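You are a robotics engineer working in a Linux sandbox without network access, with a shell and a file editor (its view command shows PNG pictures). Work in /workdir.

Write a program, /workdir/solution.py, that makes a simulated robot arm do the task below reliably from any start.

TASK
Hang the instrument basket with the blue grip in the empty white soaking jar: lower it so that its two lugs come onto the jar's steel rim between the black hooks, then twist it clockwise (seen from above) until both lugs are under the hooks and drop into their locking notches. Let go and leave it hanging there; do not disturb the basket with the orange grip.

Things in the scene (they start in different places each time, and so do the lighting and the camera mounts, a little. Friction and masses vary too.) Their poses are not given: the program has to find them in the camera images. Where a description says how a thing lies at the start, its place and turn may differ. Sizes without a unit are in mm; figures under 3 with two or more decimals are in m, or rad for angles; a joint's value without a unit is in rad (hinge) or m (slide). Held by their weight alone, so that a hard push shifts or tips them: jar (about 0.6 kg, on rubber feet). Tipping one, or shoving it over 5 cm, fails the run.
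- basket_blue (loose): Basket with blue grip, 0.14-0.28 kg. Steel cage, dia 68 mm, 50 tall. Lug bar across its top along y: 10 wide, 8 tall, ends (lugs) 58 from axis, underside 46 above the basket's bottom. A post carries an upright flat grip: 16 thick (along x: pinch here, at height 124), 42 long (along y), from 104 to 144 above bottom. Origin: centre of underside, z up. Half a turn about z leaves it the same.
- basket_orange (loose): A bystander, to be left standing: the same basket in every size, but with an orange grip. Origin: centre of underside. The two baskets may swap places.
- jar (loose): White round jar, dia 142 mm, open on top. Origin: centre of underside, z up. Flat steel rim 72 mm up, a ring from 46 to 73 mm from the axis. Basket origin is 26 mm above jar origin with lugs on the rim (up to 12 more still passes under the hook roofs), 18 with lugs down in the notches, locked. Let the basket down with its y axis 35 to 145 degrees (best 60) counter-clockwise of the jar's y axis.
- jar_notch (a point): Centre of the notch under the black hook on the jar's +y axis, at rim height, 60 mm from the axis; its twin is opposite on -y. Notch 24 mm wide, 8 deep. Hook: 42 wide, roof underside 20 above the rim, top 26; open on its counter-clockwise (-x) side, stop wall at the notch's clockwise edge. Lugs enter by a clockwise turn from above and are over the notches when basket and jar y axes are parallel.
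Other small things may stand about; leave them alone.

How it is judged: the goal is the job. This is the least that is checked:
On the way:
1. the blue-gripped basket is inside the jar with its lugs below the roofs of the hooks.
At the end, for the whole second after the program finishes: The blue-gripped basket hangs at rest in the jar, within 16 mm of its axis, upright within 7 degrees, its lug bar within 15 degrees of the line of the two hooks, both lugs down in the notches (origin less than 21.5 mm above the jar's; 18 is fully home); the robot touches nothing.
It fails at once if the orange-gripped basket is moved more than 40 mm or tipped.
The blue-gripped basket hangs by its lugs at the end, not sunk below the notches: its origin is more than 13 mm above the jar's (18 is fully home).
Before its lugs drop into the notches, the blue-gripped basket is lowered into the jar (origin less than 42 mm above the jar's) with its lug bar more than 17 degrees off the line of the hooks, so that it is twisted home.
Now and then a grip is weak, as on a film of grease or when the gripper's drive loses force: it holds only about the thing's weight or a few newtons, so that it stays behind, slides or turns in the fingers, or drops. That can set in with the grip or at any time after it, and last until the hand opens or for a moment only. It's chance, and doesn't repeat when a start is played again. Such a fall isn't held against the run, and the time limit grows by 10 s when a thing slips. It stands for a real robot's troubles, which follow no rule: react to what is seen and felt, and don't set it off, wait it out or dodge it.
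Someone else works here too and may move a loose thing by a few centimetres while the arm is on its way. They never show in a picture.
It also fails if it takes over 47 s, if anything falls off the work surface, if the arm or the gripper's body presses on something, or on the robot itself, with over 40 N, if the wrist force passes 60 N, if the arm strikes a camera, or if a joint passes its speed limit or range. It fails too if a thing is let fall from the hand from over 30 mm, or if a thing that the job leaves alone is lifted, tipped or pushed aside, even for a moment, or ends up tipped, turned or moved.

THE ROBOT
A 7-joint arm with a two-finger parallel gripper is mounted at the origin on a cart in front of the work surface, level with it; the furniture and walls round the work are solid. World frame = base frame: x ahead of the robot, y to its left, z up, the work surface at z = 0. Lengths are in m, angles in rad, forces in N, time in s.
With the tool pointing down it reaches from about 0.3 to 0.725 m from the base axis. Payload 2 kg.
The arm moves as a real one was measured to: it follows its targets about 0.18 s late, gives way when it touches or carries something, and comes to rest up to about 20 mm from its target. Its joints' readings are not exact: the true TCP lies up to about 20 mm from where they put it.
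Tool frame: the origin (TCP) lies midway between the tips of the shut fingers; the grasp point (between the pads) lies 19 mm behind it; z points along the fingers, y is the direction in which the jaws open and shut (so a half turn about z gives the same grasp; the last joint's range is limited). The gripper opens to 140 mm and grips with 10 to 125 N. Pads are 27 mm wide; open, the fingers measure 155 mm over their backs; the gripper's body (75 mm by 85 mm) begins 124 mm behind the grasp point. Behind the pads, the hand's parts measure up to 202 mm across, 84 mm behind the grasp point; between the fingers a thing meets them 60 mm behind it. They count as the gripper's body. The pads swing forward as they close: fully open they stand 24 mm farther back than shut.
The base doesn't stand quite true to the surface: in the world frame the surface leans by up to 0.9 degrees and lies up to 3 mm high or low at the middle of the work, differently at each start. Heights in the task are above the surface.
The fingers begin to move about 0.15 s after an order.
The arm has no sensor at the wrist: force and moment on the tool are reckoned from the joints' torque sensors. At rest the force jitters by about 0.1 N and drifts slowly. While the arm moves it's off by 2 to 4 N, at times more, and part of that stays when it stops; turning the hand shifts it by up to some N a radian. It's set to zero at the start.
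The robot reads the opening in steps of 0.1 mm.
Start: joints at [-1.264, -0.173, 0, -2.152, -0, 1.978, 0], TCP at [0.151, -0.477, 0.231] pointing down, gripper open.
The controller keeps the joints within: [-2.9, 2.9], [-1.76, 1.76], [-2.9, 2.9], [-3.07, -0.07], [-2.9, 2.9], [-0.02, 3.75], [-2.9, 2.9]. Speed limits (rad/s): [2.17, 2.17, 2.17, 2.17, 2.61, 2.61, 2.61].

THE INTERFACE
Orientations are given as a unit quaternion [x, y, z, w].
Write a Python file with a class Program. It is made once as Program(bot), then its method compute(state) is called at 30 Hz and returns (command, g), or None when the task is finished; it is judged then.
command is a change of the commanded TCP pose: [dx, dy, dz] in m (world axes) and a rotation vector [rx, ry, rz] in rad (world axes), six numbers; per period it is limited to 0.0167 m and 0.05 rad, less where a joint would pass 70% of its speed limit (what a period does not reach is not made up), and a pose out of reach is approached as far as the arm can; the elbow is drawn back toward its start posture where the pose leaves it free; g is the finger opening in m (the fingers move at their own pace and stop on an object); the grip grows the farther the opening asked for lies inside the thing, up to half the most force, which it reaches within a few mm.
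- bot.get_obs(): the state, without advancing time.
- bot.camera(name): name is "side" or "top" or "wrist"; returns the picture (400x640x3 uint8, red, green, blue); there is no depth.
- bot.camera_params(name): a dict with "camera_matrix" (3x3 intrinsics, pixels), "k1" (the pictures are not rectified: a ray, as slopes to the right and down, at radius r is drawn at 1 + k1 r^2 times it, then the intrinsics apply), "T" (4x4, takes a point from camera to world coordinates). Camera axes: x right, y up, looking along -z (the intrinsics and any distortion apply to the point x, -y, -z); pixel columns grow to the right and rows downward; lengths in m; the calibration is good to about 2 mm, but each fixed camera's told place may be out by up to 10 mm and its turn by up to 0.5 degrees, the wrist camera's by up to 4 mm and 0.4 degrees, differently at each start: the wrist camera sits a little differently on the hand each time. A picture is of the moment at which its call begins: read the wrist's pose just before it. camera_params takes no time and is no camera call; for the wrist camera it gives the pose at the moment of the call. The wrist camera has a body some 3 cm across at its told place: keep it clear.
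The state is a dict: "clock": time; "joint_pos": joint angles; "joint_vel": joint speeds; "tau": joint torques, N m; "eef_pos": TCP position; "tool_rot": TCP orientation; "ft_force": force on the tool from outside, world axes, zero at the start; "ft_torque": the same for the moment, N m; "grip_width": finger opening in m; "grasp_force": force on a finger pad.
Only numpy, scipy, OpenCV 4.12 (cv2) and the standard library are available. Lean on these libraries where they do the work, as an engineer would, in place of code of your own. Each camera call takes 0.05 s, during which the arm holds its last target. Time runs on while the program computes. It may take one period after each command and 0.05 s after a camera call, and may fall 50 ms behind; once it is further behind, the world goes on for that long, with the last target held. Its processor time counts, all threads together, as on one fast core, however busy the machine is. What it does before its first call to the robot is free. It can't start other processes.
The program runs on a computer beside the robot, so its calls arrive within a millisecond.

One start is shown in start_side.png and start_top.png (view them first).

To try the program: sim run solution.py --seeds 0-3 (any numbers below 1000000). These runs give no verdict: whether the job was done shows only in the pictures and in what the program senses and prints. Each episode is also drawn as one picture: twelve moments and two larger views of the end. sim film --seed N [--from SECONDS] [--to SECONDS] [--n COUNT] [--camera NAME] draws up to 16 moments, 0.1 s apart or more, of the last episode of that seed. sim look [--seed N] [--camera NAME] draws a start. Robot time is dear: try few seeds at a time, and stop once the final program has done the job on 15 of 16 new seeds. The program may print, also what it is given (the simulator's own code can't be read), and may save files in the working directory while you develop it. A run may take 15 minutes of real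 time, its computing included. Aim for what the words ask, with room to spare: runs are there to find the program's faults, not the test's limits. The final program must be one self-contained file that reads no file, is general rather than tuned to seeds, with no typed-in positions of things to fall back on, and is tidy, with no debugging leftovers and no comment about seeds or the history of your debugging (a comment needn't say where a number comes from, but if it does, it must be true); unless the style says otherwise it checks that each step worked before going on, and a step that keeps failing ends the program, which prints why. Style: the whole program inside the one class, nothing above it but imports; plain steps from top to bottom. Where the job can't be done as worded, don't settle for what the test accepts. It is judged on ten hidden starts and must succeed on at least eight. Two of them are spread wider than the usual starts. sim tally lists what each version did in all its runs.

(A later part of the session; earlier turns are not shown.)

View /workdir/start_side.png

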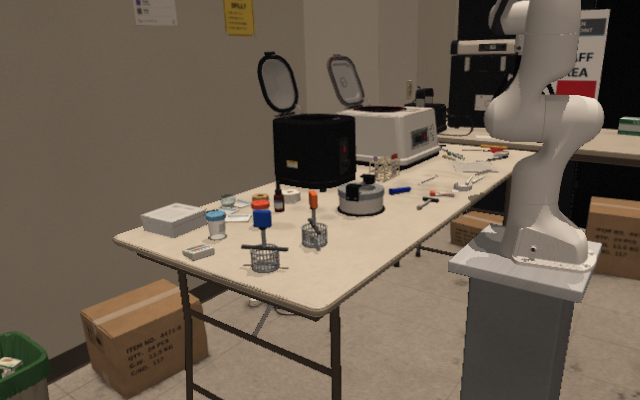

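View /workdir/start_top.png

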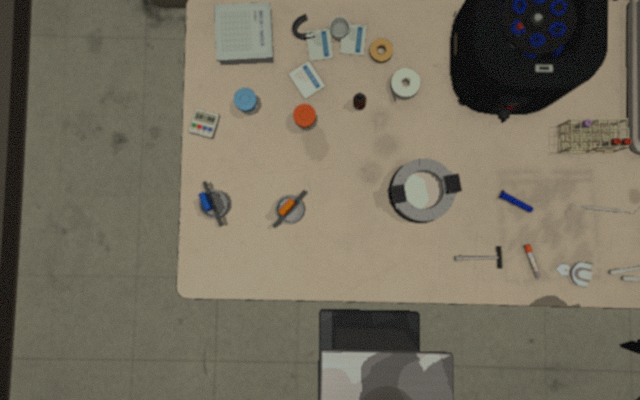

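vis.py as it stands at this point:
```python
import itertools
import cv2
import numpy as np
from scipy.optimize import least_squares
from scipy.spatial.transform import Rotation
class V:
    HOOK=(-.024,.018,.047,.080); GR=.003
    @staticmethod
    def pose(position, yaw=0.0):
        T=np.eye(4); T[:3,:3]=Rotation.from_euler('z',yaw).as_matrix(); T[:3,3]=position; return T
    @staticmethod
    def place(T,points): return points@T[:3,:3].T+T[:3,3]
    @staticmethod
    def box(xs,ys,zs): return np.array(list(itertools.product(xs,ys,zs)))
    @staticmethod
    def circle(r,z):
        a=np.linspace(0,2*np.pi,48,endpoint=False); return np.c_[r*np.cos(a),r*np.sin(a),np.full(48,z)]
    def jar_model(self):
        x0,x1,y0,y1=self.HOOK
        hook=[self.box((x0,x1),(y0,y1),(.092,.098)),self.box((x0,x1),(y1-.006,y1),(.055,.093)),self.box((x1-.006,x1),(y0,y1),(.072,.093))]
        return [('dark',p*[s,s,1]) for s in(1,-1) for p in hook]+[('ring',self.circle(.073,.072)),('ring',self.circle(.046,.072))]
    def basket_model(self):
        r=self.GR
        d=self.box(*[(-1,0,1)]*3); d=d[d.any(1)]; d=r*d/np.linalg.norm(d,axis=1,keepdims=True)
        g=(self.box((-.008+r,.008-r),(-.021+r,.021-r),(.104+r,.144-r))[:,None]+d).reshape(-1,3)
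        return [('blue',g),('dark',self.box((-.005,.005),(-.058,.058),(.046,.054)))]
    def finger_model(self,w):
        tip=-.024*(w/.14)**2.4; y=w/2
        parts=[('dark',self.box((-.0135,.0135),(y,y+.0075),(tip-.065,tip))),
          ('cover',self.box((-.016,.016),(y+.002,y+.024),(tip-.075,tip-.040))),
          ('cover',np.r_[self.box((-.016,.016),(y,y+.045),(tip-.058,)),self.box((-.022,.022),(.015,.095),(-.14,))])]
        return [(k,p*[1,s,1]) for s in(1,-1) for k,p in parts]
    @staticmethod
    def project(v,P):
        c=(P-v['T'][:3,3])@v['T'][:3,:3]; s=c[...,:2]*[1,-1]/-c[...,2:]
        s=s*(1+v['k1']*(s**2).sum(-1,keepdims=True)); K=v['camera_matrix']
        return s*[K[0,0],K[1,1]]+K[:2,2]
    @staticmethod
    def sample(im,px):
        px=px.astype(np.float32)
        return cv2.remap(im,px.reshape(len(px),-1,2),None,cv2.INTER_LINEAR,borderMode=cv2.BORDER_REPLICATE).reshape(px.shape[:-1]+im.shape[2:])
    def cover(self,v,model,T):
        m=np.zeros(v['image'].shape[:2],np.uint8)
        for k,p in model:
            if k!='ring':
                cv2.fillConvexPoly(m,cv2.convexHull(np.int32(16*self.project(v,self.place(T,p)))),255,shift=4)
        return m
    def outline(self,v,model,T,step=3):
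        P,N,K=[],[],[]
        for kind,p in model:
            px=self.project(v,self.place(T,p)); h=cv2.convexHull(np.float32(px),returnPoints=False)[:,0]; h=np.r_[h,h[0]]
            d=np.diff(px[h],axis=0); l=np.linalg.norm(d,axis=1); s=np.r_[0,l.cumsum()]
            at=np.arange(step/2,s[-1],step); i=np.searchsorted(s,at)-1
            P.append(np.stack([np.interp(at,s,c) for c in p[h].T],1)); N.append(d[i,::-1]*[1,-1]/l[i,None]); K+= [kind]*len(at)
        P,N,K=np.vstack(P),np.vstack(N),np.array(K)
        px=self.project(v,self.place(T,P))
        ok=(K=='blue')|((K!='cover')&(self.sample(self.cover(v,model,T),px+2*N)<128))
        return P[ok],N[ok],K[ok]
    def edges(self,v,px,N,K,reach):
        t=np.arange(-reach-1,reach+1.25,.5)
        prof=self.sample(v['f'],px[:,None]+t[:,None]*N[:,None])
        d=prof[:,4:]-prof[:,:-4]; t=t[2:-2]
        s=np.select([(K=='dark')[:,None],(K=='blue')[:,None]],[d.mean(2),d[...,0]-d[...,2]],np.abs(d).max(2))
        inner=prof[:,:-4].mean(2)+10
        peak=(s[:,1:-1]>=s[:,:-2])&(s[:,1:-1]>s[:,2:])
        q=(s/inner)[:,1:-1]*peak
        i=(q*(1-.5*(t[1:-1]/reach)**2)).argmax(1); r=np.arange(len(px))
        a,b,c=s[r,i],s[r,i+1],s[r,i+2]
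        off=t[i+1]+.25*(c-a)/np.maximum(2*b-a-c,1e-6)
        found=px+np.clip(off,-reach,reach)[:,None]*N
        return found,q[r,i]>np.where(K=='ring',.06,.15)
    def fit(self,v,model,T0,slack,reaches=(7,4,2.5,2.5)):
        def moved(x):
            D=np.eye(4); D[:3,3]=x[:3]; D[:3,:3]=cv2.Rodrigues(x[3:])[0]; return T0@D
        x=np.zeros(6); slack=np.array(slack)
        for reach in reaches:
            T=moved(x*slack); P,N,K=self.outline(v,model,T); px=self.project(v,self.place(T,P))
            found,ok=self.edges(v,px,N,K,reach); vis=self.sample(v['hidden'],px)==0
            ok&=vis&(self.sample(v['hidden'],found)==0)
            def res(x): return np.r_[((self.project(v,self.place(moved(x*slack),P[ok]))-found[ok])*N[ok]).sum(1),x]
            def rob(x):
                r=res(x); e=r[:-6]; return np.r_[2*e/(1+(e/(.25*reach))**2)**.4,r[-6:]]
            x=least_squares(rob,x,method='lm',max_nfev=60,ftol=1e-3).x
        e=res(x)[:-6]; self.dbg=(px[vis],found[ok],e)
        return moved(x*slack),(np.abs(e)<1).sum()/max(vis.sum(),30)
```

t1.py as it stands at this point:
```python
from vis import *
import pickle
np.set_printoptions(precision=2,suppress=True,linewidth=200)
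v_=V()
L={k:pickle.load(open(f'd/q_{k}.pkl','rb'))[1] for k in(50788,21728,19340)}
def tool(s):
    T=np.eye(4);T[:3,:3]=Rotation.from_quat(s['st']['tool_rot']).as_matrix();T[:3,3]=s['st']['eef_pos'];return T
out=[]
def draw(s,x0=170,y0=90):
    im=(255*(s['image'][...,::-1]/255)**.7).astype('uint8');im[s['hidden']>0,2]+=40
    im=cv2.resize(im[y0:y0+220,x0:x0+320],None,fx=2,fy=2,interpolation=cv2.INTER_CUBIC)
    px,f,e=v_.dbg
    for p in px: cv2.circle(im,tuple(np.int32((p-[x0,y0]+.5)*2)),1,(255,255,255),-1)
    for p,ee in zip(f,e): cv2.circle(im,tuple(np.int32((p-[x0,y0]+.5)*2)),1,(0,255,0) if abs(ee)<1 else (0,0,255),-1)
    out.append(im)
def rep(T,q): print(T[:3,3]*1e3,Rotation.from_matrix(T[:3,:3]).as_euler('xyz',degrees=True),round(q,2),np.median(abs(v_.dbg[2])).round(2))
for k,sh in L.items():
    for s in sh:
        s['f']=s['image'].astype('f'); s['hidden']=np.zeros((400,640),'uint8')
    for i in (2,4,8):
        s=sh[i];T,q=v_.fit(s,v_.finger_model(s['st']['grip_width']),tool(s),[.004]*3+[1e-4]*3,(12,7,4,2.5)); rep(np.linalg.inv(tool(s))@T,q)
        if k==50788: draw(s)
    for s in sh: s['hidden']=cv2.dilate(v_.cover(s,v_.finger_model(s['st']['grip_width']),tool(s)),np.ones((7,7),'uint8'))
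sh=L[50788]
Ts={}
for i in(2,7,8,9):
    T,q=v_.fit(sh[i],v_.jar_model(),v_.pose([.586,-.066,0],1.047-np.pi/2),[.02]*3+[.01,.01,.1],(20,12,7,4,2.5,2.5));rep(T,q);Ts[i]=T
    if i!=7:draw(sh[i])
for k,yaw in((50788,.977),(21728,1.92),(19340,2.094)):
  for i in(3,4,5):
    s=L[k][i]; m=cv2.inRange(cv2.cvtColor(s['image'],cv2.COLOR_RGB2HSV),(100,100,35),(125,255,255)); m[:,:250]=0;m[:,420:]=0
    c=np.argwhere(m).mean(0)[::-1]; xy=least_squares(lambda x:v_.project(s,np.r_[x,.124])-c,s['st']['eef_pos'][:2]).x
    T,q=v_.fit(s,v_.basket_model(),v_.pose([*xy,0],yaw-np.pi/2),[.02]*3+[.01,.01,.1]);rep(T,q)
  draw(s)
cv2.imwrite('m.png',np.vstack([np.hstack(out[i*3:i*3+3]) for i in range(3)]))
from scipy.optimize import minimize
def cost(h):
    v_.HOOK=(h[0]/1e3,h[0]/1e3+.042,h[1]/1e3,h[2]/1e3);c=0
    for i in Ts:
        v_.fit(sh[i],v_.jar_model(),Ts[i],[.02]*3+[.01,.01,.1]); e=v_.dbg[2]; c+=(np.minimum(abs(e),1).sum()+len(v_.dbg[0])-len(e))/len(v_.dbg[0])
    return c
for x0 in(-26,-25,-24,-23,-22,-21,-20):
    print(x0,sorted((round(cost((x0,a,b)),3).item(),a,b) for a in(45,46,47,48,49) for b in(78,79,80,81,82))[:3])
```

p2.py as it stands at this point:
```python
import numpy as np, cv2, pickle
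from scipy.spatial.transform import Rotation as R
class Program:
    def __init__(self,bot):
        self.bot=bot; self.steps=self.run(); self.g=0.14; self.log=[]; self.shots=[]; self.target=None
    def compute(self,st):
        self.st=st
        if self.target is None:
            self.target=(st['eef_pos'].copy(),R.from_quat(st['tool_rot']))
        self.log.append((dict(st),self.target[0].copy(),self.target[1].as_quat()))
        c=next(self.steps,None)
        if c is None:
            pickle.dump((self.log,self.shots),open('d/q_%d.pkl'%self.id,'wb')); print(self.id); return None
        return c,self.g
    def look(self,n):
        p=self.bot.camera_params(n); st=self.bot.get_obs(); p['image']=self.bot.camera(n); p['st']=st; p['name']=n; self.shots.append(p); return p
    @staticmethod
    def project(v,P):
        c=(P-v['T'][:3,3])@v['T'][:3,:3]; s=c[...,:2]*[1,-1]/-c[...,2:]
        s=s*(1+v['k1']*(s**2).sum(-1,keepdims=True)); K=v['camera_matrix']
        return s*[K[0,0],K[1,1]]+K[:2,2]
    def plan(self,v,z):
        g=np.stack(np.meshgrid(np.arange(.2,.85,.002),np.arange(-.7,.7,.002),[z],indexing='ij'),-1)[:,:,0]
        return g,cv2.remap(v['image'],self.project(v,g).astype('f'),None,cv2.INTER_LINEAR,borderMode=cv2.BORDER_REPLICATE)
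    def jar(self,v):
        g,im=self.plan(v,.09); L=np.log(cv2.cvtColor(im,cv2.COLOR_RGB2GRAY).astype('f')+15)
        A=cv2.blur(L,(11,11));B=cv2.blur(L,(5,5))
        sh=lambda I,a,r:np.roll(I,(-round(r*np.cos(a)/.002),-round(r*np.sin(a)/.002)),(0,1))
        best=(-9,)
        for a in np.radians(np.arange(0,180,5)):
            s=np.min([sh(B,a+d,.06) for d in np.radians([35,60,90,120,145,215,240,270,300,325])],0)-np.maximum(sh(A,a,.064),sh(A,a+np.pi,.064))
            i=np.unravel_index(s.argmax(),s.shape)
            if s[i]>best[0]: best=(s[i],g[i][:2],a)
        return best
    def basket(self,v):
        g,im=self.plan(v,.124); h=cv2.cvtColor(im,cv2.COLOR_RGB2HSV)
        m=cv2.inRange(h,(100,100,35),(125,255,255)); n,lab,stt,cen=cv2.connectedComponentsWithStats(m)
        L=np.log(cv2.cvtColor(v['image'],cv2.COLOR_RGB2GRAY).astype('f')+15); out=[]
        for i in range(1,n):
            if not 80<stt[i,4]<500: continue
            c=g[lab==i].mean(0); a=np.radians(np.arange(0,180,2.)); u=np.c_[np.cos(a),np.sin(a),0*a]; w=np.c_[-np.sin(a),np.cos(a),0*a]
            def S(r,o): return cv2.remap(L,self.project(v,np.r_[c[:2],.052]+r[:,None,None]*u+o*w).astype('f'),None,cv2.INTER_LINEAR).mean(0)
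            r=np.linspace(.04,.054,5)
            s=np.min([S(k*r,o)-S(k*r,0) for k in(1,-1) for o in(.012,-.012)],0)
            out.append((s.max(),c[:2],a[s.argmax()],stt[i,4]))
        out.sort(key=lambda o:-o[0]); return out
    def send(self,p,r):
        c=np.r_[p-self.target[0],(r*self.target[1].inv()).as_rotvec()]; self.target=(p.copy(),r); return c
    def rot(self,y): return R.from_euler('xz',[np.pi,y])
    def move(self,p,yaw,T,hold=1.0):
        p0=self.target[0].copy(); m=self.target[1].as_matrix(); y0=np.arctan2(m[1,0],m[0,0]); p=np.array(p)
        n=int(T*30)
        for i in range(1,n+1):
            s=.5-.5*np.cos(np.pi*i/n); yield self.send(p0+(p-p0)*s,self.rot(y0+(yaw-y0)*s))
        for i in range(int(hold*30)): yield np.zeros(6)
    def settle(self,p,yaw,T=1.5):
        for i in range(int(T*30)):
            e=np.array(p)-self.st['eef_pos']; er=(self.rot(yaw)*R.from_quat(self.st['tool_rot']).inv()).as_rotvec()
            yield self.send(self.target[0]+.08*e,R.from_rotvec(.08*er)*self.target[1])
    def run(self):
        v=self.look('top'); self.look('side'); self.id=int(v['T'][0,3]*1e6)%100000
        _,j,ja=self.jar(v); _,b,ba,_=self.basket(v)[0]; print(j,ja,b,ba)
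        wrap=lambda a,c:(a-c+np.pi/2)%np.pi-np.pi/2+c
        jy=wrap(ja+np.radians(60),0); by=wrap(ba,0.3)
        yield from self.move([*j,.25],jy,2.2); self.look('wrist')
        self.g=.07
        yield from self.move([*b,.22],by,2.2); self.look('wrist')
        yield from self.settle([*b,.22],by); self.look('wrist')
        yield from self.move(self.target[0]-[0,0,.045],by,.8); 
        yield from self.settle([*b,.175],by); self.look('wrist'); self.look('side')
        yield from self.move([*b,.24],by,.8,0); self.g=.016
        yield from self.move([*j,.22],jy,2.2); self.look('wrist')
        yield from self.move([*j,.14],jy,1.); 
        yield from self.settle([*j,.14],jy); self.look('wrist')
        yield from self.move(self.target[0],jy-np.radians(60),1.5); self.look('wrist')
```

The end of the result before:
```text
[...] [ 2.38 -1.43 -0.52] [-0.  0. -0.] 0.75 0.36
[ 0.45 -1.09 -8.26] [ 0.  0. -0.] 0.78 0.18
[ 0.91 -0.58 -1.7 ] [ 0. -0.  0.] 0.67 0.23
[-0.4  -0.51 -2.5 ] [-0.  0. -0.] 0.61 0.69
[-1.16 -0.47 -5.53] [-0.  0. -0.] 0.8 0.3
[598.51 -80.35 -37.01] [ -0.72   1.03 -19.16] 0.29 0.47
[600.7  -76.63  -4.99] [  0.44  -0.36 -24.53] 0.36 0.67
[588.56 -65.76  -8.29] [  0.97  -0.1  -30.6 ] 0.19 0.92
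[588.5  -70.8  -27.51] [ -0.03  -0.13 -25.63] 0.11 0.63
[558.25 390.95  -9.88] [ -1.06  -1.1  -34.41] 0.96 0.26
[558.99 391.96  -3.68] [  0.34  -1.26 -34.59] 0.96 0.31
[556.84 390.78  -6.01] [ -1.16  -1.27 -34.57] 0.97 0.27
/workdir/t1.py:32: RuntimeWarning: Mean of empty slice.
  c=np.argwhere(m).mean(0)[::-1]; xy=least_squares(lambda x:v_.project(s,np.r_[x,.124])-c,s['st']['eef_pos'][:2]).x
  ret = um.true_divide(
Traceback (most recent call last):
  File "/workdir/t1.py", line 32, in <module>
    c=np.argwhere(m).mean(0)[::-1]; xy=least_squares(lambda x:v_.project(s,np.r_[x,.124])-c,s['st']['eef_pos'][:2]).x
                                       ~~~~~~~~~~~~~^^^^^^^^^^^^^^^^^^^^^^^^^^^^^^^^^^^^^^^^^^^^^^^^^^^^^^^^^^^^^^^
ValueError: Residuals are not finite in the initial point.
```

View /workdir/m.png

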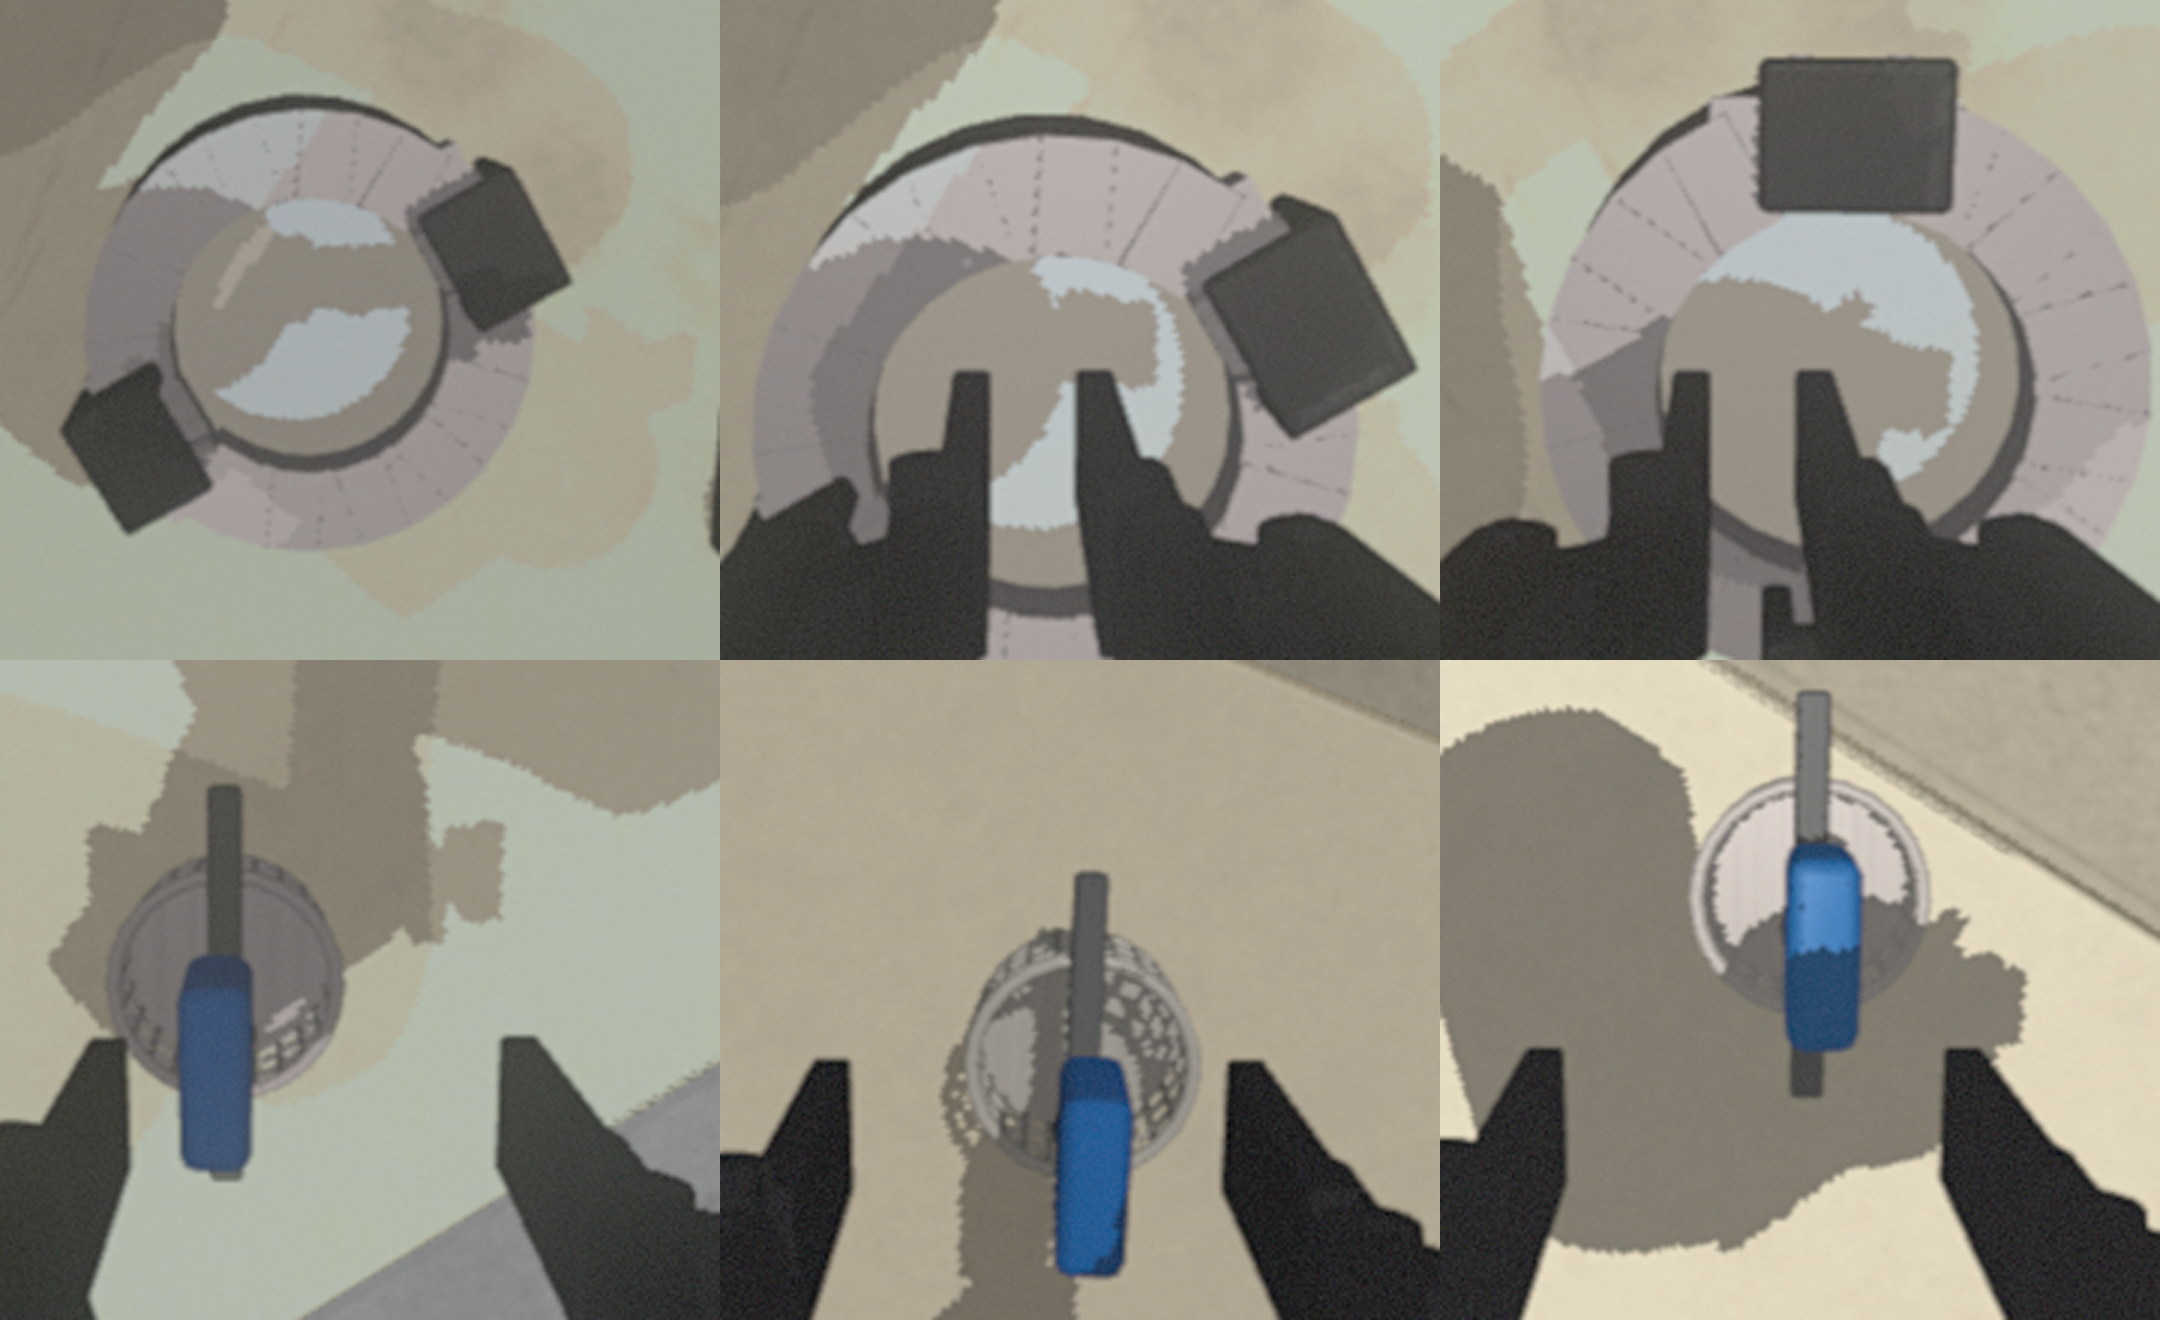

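```bash
cd /workdir; cat >> vis.py <<'E'
    def search(self,v,model,T0,span,turns):
        g=cv2.GaussianBlur(np.log(v['f'].mean(2)+10),(0,0),1.5)
        g=np.dstack(np.gradient(g)[::-1]); g/=np.linalg.norm(g,axis=2,keepdims=True)+.03; g[v['hidden']>0]=0
        st=np.arange(-span,span+.001,.003); shifts=self.box(st,st,(0,)); best=(-9,T0)
        for turn in turns:
          for dz in(-.015,0,.015):
            T=T0@self.pose((0,0,dz),turn); P,N,K=self.outline(v,model,T,6); W=self.place(T,P)
            c=W.mean(0); px=self.project(v,W)+(self.project(v,c+shifts)-self.project(v,c))[:,None]
            s=np.einsum('ijk,jk->ij',self.sample(g,px),N); s=np.where(K=='ring',.6*abs(s),s).mean(1)
            if s.max()>best[0]: best=(s.max(),self.pose(shifts[s.argmax()])@T)
        return best[1]
E
sed -i "s/q=(s\/inner)\[:,1:-1\]\*peak/q=np.minimum(s\/inner,np.where(K=='ring',.15,9)[:,None])[:,1:-1]*peak/" vis.py
sed -i 's/v_.pose(\[.586,-.066,0\],1.047-np.pi\/2),\(.*\),(20,12,7,4,2.5,2.5))/v_.search(sh[i],v_.jar_model(),v_.pose([.586,-.066,0],1.047-np.pi\/2),.05,np.radians([-10,-5,0,5,10])),\1)/; s/for i in(3,4,5):/for i in(4,5):/' t1.py; time python3 t1.py | tail -n +10
```

View /workdir/m.png

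```text
[603.65 -82.82  11.38] [ -0.48  -1.42 -30.69] 0.78 0.42
[602.93 -81.49  11.19] [ -0.43  -1.08 -30.41] 0.82 0.41
[601.91 -79.29  10.5 ] [ -1.04  -0.49 -29.69] 0.74 0.48
[604.8  -79.67   8.68] [ -0.62  -0.91 -30.67] 0.81 0.51
[558.99 391.96  -3.68] [  0.34  -1.26 -34.59] 0.96 0.31
[556.84 390.78  -6.01] [ -1.16  -1.27 -34.57] 0.97 0.27
[590.63 392.01  -5.92] [ 0.98 -1.18 16.12] 0.85 0.34
[608.6  382.93  -5.92] [ 1.16 -1.65 17.48] 0.74 0.49
[468.82 473.71 -11.03] [ 0.52 -2.25 29.75] 0.84 0.18
[466.82 475.89  -8.15] [ 1.06 -2.   30.04] 0.93 0.23
-26 [(2.212, 48, 80), (2.229, 47, 79), (2.25, 47, 80)]
-25 [(2.133, 47, 79), (2.155, 48, 80), (2.19, 48, 79)]
-24 [(2.025, 47, 79), (2.081, 48, 80), (2.138, 47, 80)]
-23 [(1.933, 47, 79), (1.971, 48, 80), (2.064, 47, 80)]
-22 [(1.976, 47, 79), (1.996, 48, 80), (2.092, 48, 79)]
-21 [(2.012, 47, 79), (2.062, 48, 80), (2.068, 48, 79)]
-20 [(2.049, 47, 79), (2.089, 48, 80), (2.127, 48, 79)]

real	0m16.765s
user	0m17.189s
sys	0m0.293s
```

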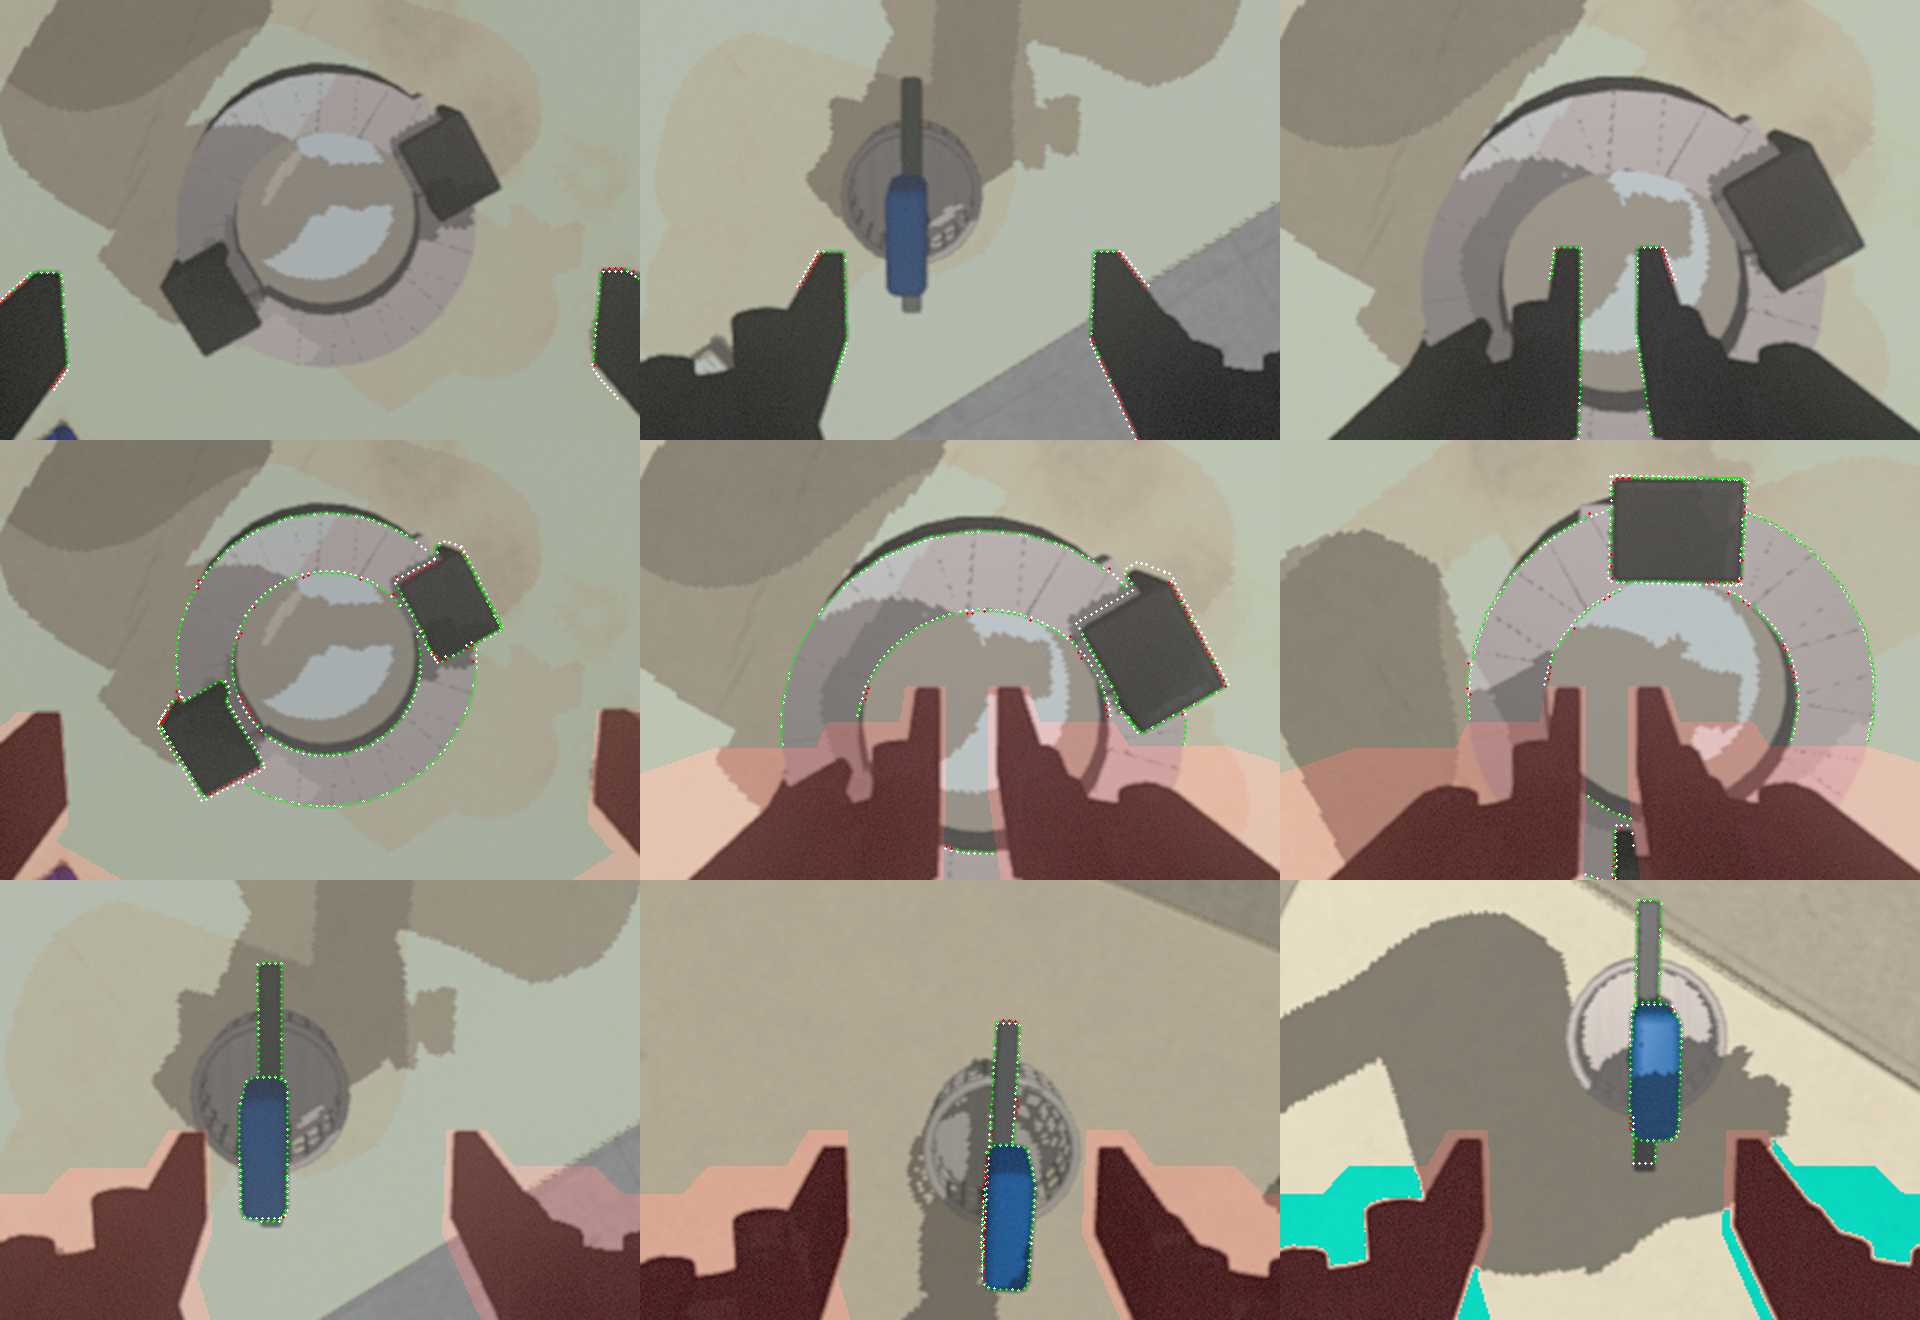

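```bash
cd /workdir; sed -i 's/s=np.min(\[sh(B/s=np.min([sh(B/; s/^            i=np.unravel_index(s.argmax/            s[(np.hypot(g[...,0],g[...,1])>.78)|(g[...,0]<.3)]=-9\n&/' p2.py; sim run p2.py --seeds 10-11
```

```text
seed 10: ran (23.18 s, 0.18 s of it while the program computed)
  peaks (forces smoothed over 0.04 s; joint_speed as a share of its limit): {'wrist_N': 1.48, 'joint_speed': 0.71}
  printed:
    [ 0.694 -0.118] 2.443460952792061 [0.42161194 0.41352239] 1.8849555921538759
    41653
seed 11: ran (23.17 s, 0.17 s of it while the program computed)
  peaks (forces smoothed over 0.04 s; joint_speed as a share of its limit): {'wrist_N': 1.14, 'joint_speed': 0.45}
  printed:
    [ 0.434 -0.098] 1.0471975511965976 [0.47168212 0.10450331] 1.0471975511965976
    5066
seed 10 drawn, picture: /workdir/pics/film_7_10.png
seed 11 drawn, picture: /workdir/pics/film_7_11.png
2 run
```

```bash
cd /workdir; cat > t2.py <<'E'
exec(open('t1.py').read().split('for k,sh in L')[0].replace('19340)','19340,41653,5066)'))
for k,sh in L.items():
    for s in sh:
        s['f']=s['image'].astype('f'); s['hidden']=cv2.dilate(v_.cover(s,v_.finger_model(s['st']['grip_width']),tool(s)),np.ones((7,7),'uint8'))
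def jm(h):
    x0,x1,y0,y1,ro,ri=np.array(h)/1e3
    hook=[v_.box((x0,x1),(y0,y1),(.092,.098)),v_.box((x0,x1),(y1-.006,y1),(.055,.093)),v_.box((x1-.006,x1),(y0,y1),(.072,.093))]
    return [('dark',p*[s,s,1]) for s in(1,-1) for p in hook]+[('ring',v_.circle(ro,.072)),('ring',v_.circle(ri,.072))]
def bm(h):
    r,a,b,w=np.array(h)/1e3
    d=v_.box(*[(-1,0,1)]*3); d=d[d.any(1)]; d=r*d/np.linalg.norm(d,axis=1,keepdims=True)
    g=(v_.box((-a+r,a-r),(-b+r,b-r),(.104+r,.144-r))[:,None]+d).reshape(-1,3)
    return [('blue',g),('dark',v_.box((-w,w),(-.058,.058),(.046,.054)))]
def mv(T,x):
    D=np.eye(4); D[:3,3]=x[:3]/1e3; D[:3,:3]=cv2.Rodrigues(x[3:]/100)[0]; return T@D
def bundle(items,mod,h,pri):
    h=np.array(h,float);n=len(h)
    for it in range(5):
        obs=[]
        for s,T in items:
            m=mod(h);P,N,K=v_.outline(s,m,T);px=v_.project(s,v_.place(T,P));f,ok=v_.edges(s,px,N,K,4 if it<2 else 2.5);ok&=v_.sample(s['hidden'],px)==0
            Vv=np.vstack([p for _,p in m]); J=np.stack([np.vstack([p for _,p in mod(h+e)])-Vv for e in np.eye(n)],-1)
            near=np.linalg.norm(P[ok][:,None]-Vv,axis=2).argmin(1)
            obs.append((P[ok],J[near],N[ok],f[ok]))
        def res(x):
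            return np.concatenate([((v_.project(s,v_.place(mv(T,x[n+6*i:n+6*i+6]),P+J@x[:n]))-f)*N).sum(1) for i,((s,T),(P,J,N,f)) in enumerate(zip(items,obs))]+[pri(h+x[:n])]+[np.repeat(mv(T,x[n+6*i:n+6*i+6])[:2,2]*15,3) for i,(s,T) in enumerate(items)])
        x=least_squares(res,np.zeros(n+6*len(items)),loss='soft_l1',f_scale=.5,max_nfev=20).x
        h=h+x[:n]; items=[(s,mv(T,x[n+6*i:n+6*i+6])) for i,(s,T) in enumerate(items)]; print(h)
    for s,T in items:
        rep(*v_.fit(s,mod(h),T,[.02]*3+[.01,.01,.1],(4,2.5))); draw(s)
it=[]
for k,yaw in((50788,1.047),(41653,2.443),(5066,1.047)):
  for i in(2,7,8,9):
    s=L[k][i];it.append((s,v_.fit(s,v_.jar_model(),v_.search(s,v_.jar_model(),v_.pose([*s['st']['eef_pos'][:2],0],yaw-np.pi/2),.05,np.radians([-10,-5,0,5,10])),[.02]*3+[.01,.01,.1])[0]))
bundle(it,jm,[-23,19,48,81,75,47],lambda h:np.full(100,h[1]-h[0]-42))
it=[]
for k,yaw in((50788,.977),(21728,1.85),(19340,2.094),(41653,1.885),(5066,1.047)):
  for i in(4,5):
    s=L[k][i]; m=cv2.inRange(cv2.cvtColor(s['image'],cv2.COLOR_RGB2HSV),(100,100,35),(125,255,255)); m[:,:250]=0;m[:,420:]=0
    c=np.argwhere(m).mean(0)[::-1]; xy=least_squares(lambda x:v_.project(s,np.r_[x,.124])-c,s['st']['eef_pos'][:2]).x
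    it.append((s,v_.fit(s,v_.basket_model(),v_.pose([*xy,0],yaw-np.pi/2),[.02]*3+[.01,.01,.1])[0]))
bundle(it,bm,[3,8,21,5],lambda h:np.zeros(1))
cv2.imwrite('m.png',np.vstack([np.hstack(out[i*4:i*4+4]) for i in range(5)]))
E
python3 t2.py
```

View /workdir/m.png

```text
[-22.35  19.67  49.32  82.69  76.37  47.31]
[-22.18  19.85  49.51  82.84  76.17  47.22]
[-22.06  19.96  49.58  82.95  76.17  47.24]
[-22.    20.03  49.54  82.91  76.12  47.21]
[-21.99  20.04  49.55  82.92  76.12  47.21]
[605.71 -85.89  -3.89] [ -0.71  -1.02 -29.55] 0.89 0.24
[605.55 -84.88  -3.17] [ -0.63  -1.12 -29.55] 0.93 0.22
[605.38 -83.1   -2.08] [ -0.95  -1.58 -29.69] 0.85 0.28
[604.13 -83.2   -1.5 ] [ -0.71  -1.05 -29.46] 0.87 0.22
[ 712.19 -136.02   -2.82] [-0.85 -0.03 61.96] 0.2 0.55
[ 699.23 -130.41   19.38] [ 2.57 -1.27 63.28] 0.25 0.32
[ 701.88 -113.77  -16.38] [ 3.48 -4.18 65.04] 0.29 0.19
[ 702.99 -130.47  -15.86] [-1.6   0.93 65.04] 0.26 0.24
[ 459.28 -115.21   -7.4 ] [ -0.09  -1.65 -33.3 ] 0.9 0.31
[ 459.57 -114.33   -7.57] [ -0.13  -1.63 -33.23] 0.89 0.28
[ 459.42 -112.18   -5.95] [ -0.24  -1.87 -33.17] 0.91 0.28
[ 455.03 -115.28   -5.99] [ -0.19  -2.19 -33.11] 0.9 0.2
[ 2.89  7.33 20.57  5.04]
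[ 2.76  7.27 20.55  5.06]
[ 2.62  7.26 20.5   5.07]
[ 2.46  7.22 20.44  5.07]
[ 2.27  7.2  20.38  5.08]
[557.5  390.96   2.58] [  0.29  -1.02 -34.35] 0.83 0.17
[556.14 391.59   2.38] [  0.08  -0.96 -33.85] 0.91 0.33
[592.95 392.88   1.59] [-0.05 -2.33 18.08] 0.86 0.27
[607.75 384.14   0.43] [ 0.68 -1.59 17.48] 0.89 0.25
[468.87 473.21   1.32] [-0.83 -2.23 29.56] 0.96 0.38
[466.61 474.05   2.77] [-0.64 -1.89 29.69] 0.84 0.36
[436.2  401.59   3.28] [ 0.24 -0.77 16.2 ] 0.81 0.24
[434.63 401.8    4.74] [-0.07 -0.5  15.81] 0.92 0.27
[496.25  98.56  -2.25] [ -0.22  -1.54 -31.04] 0.99 0.23
[495.59  99.83  -2.57] [ -0.35  -1.38 -30.68] 0.96 0.23
```

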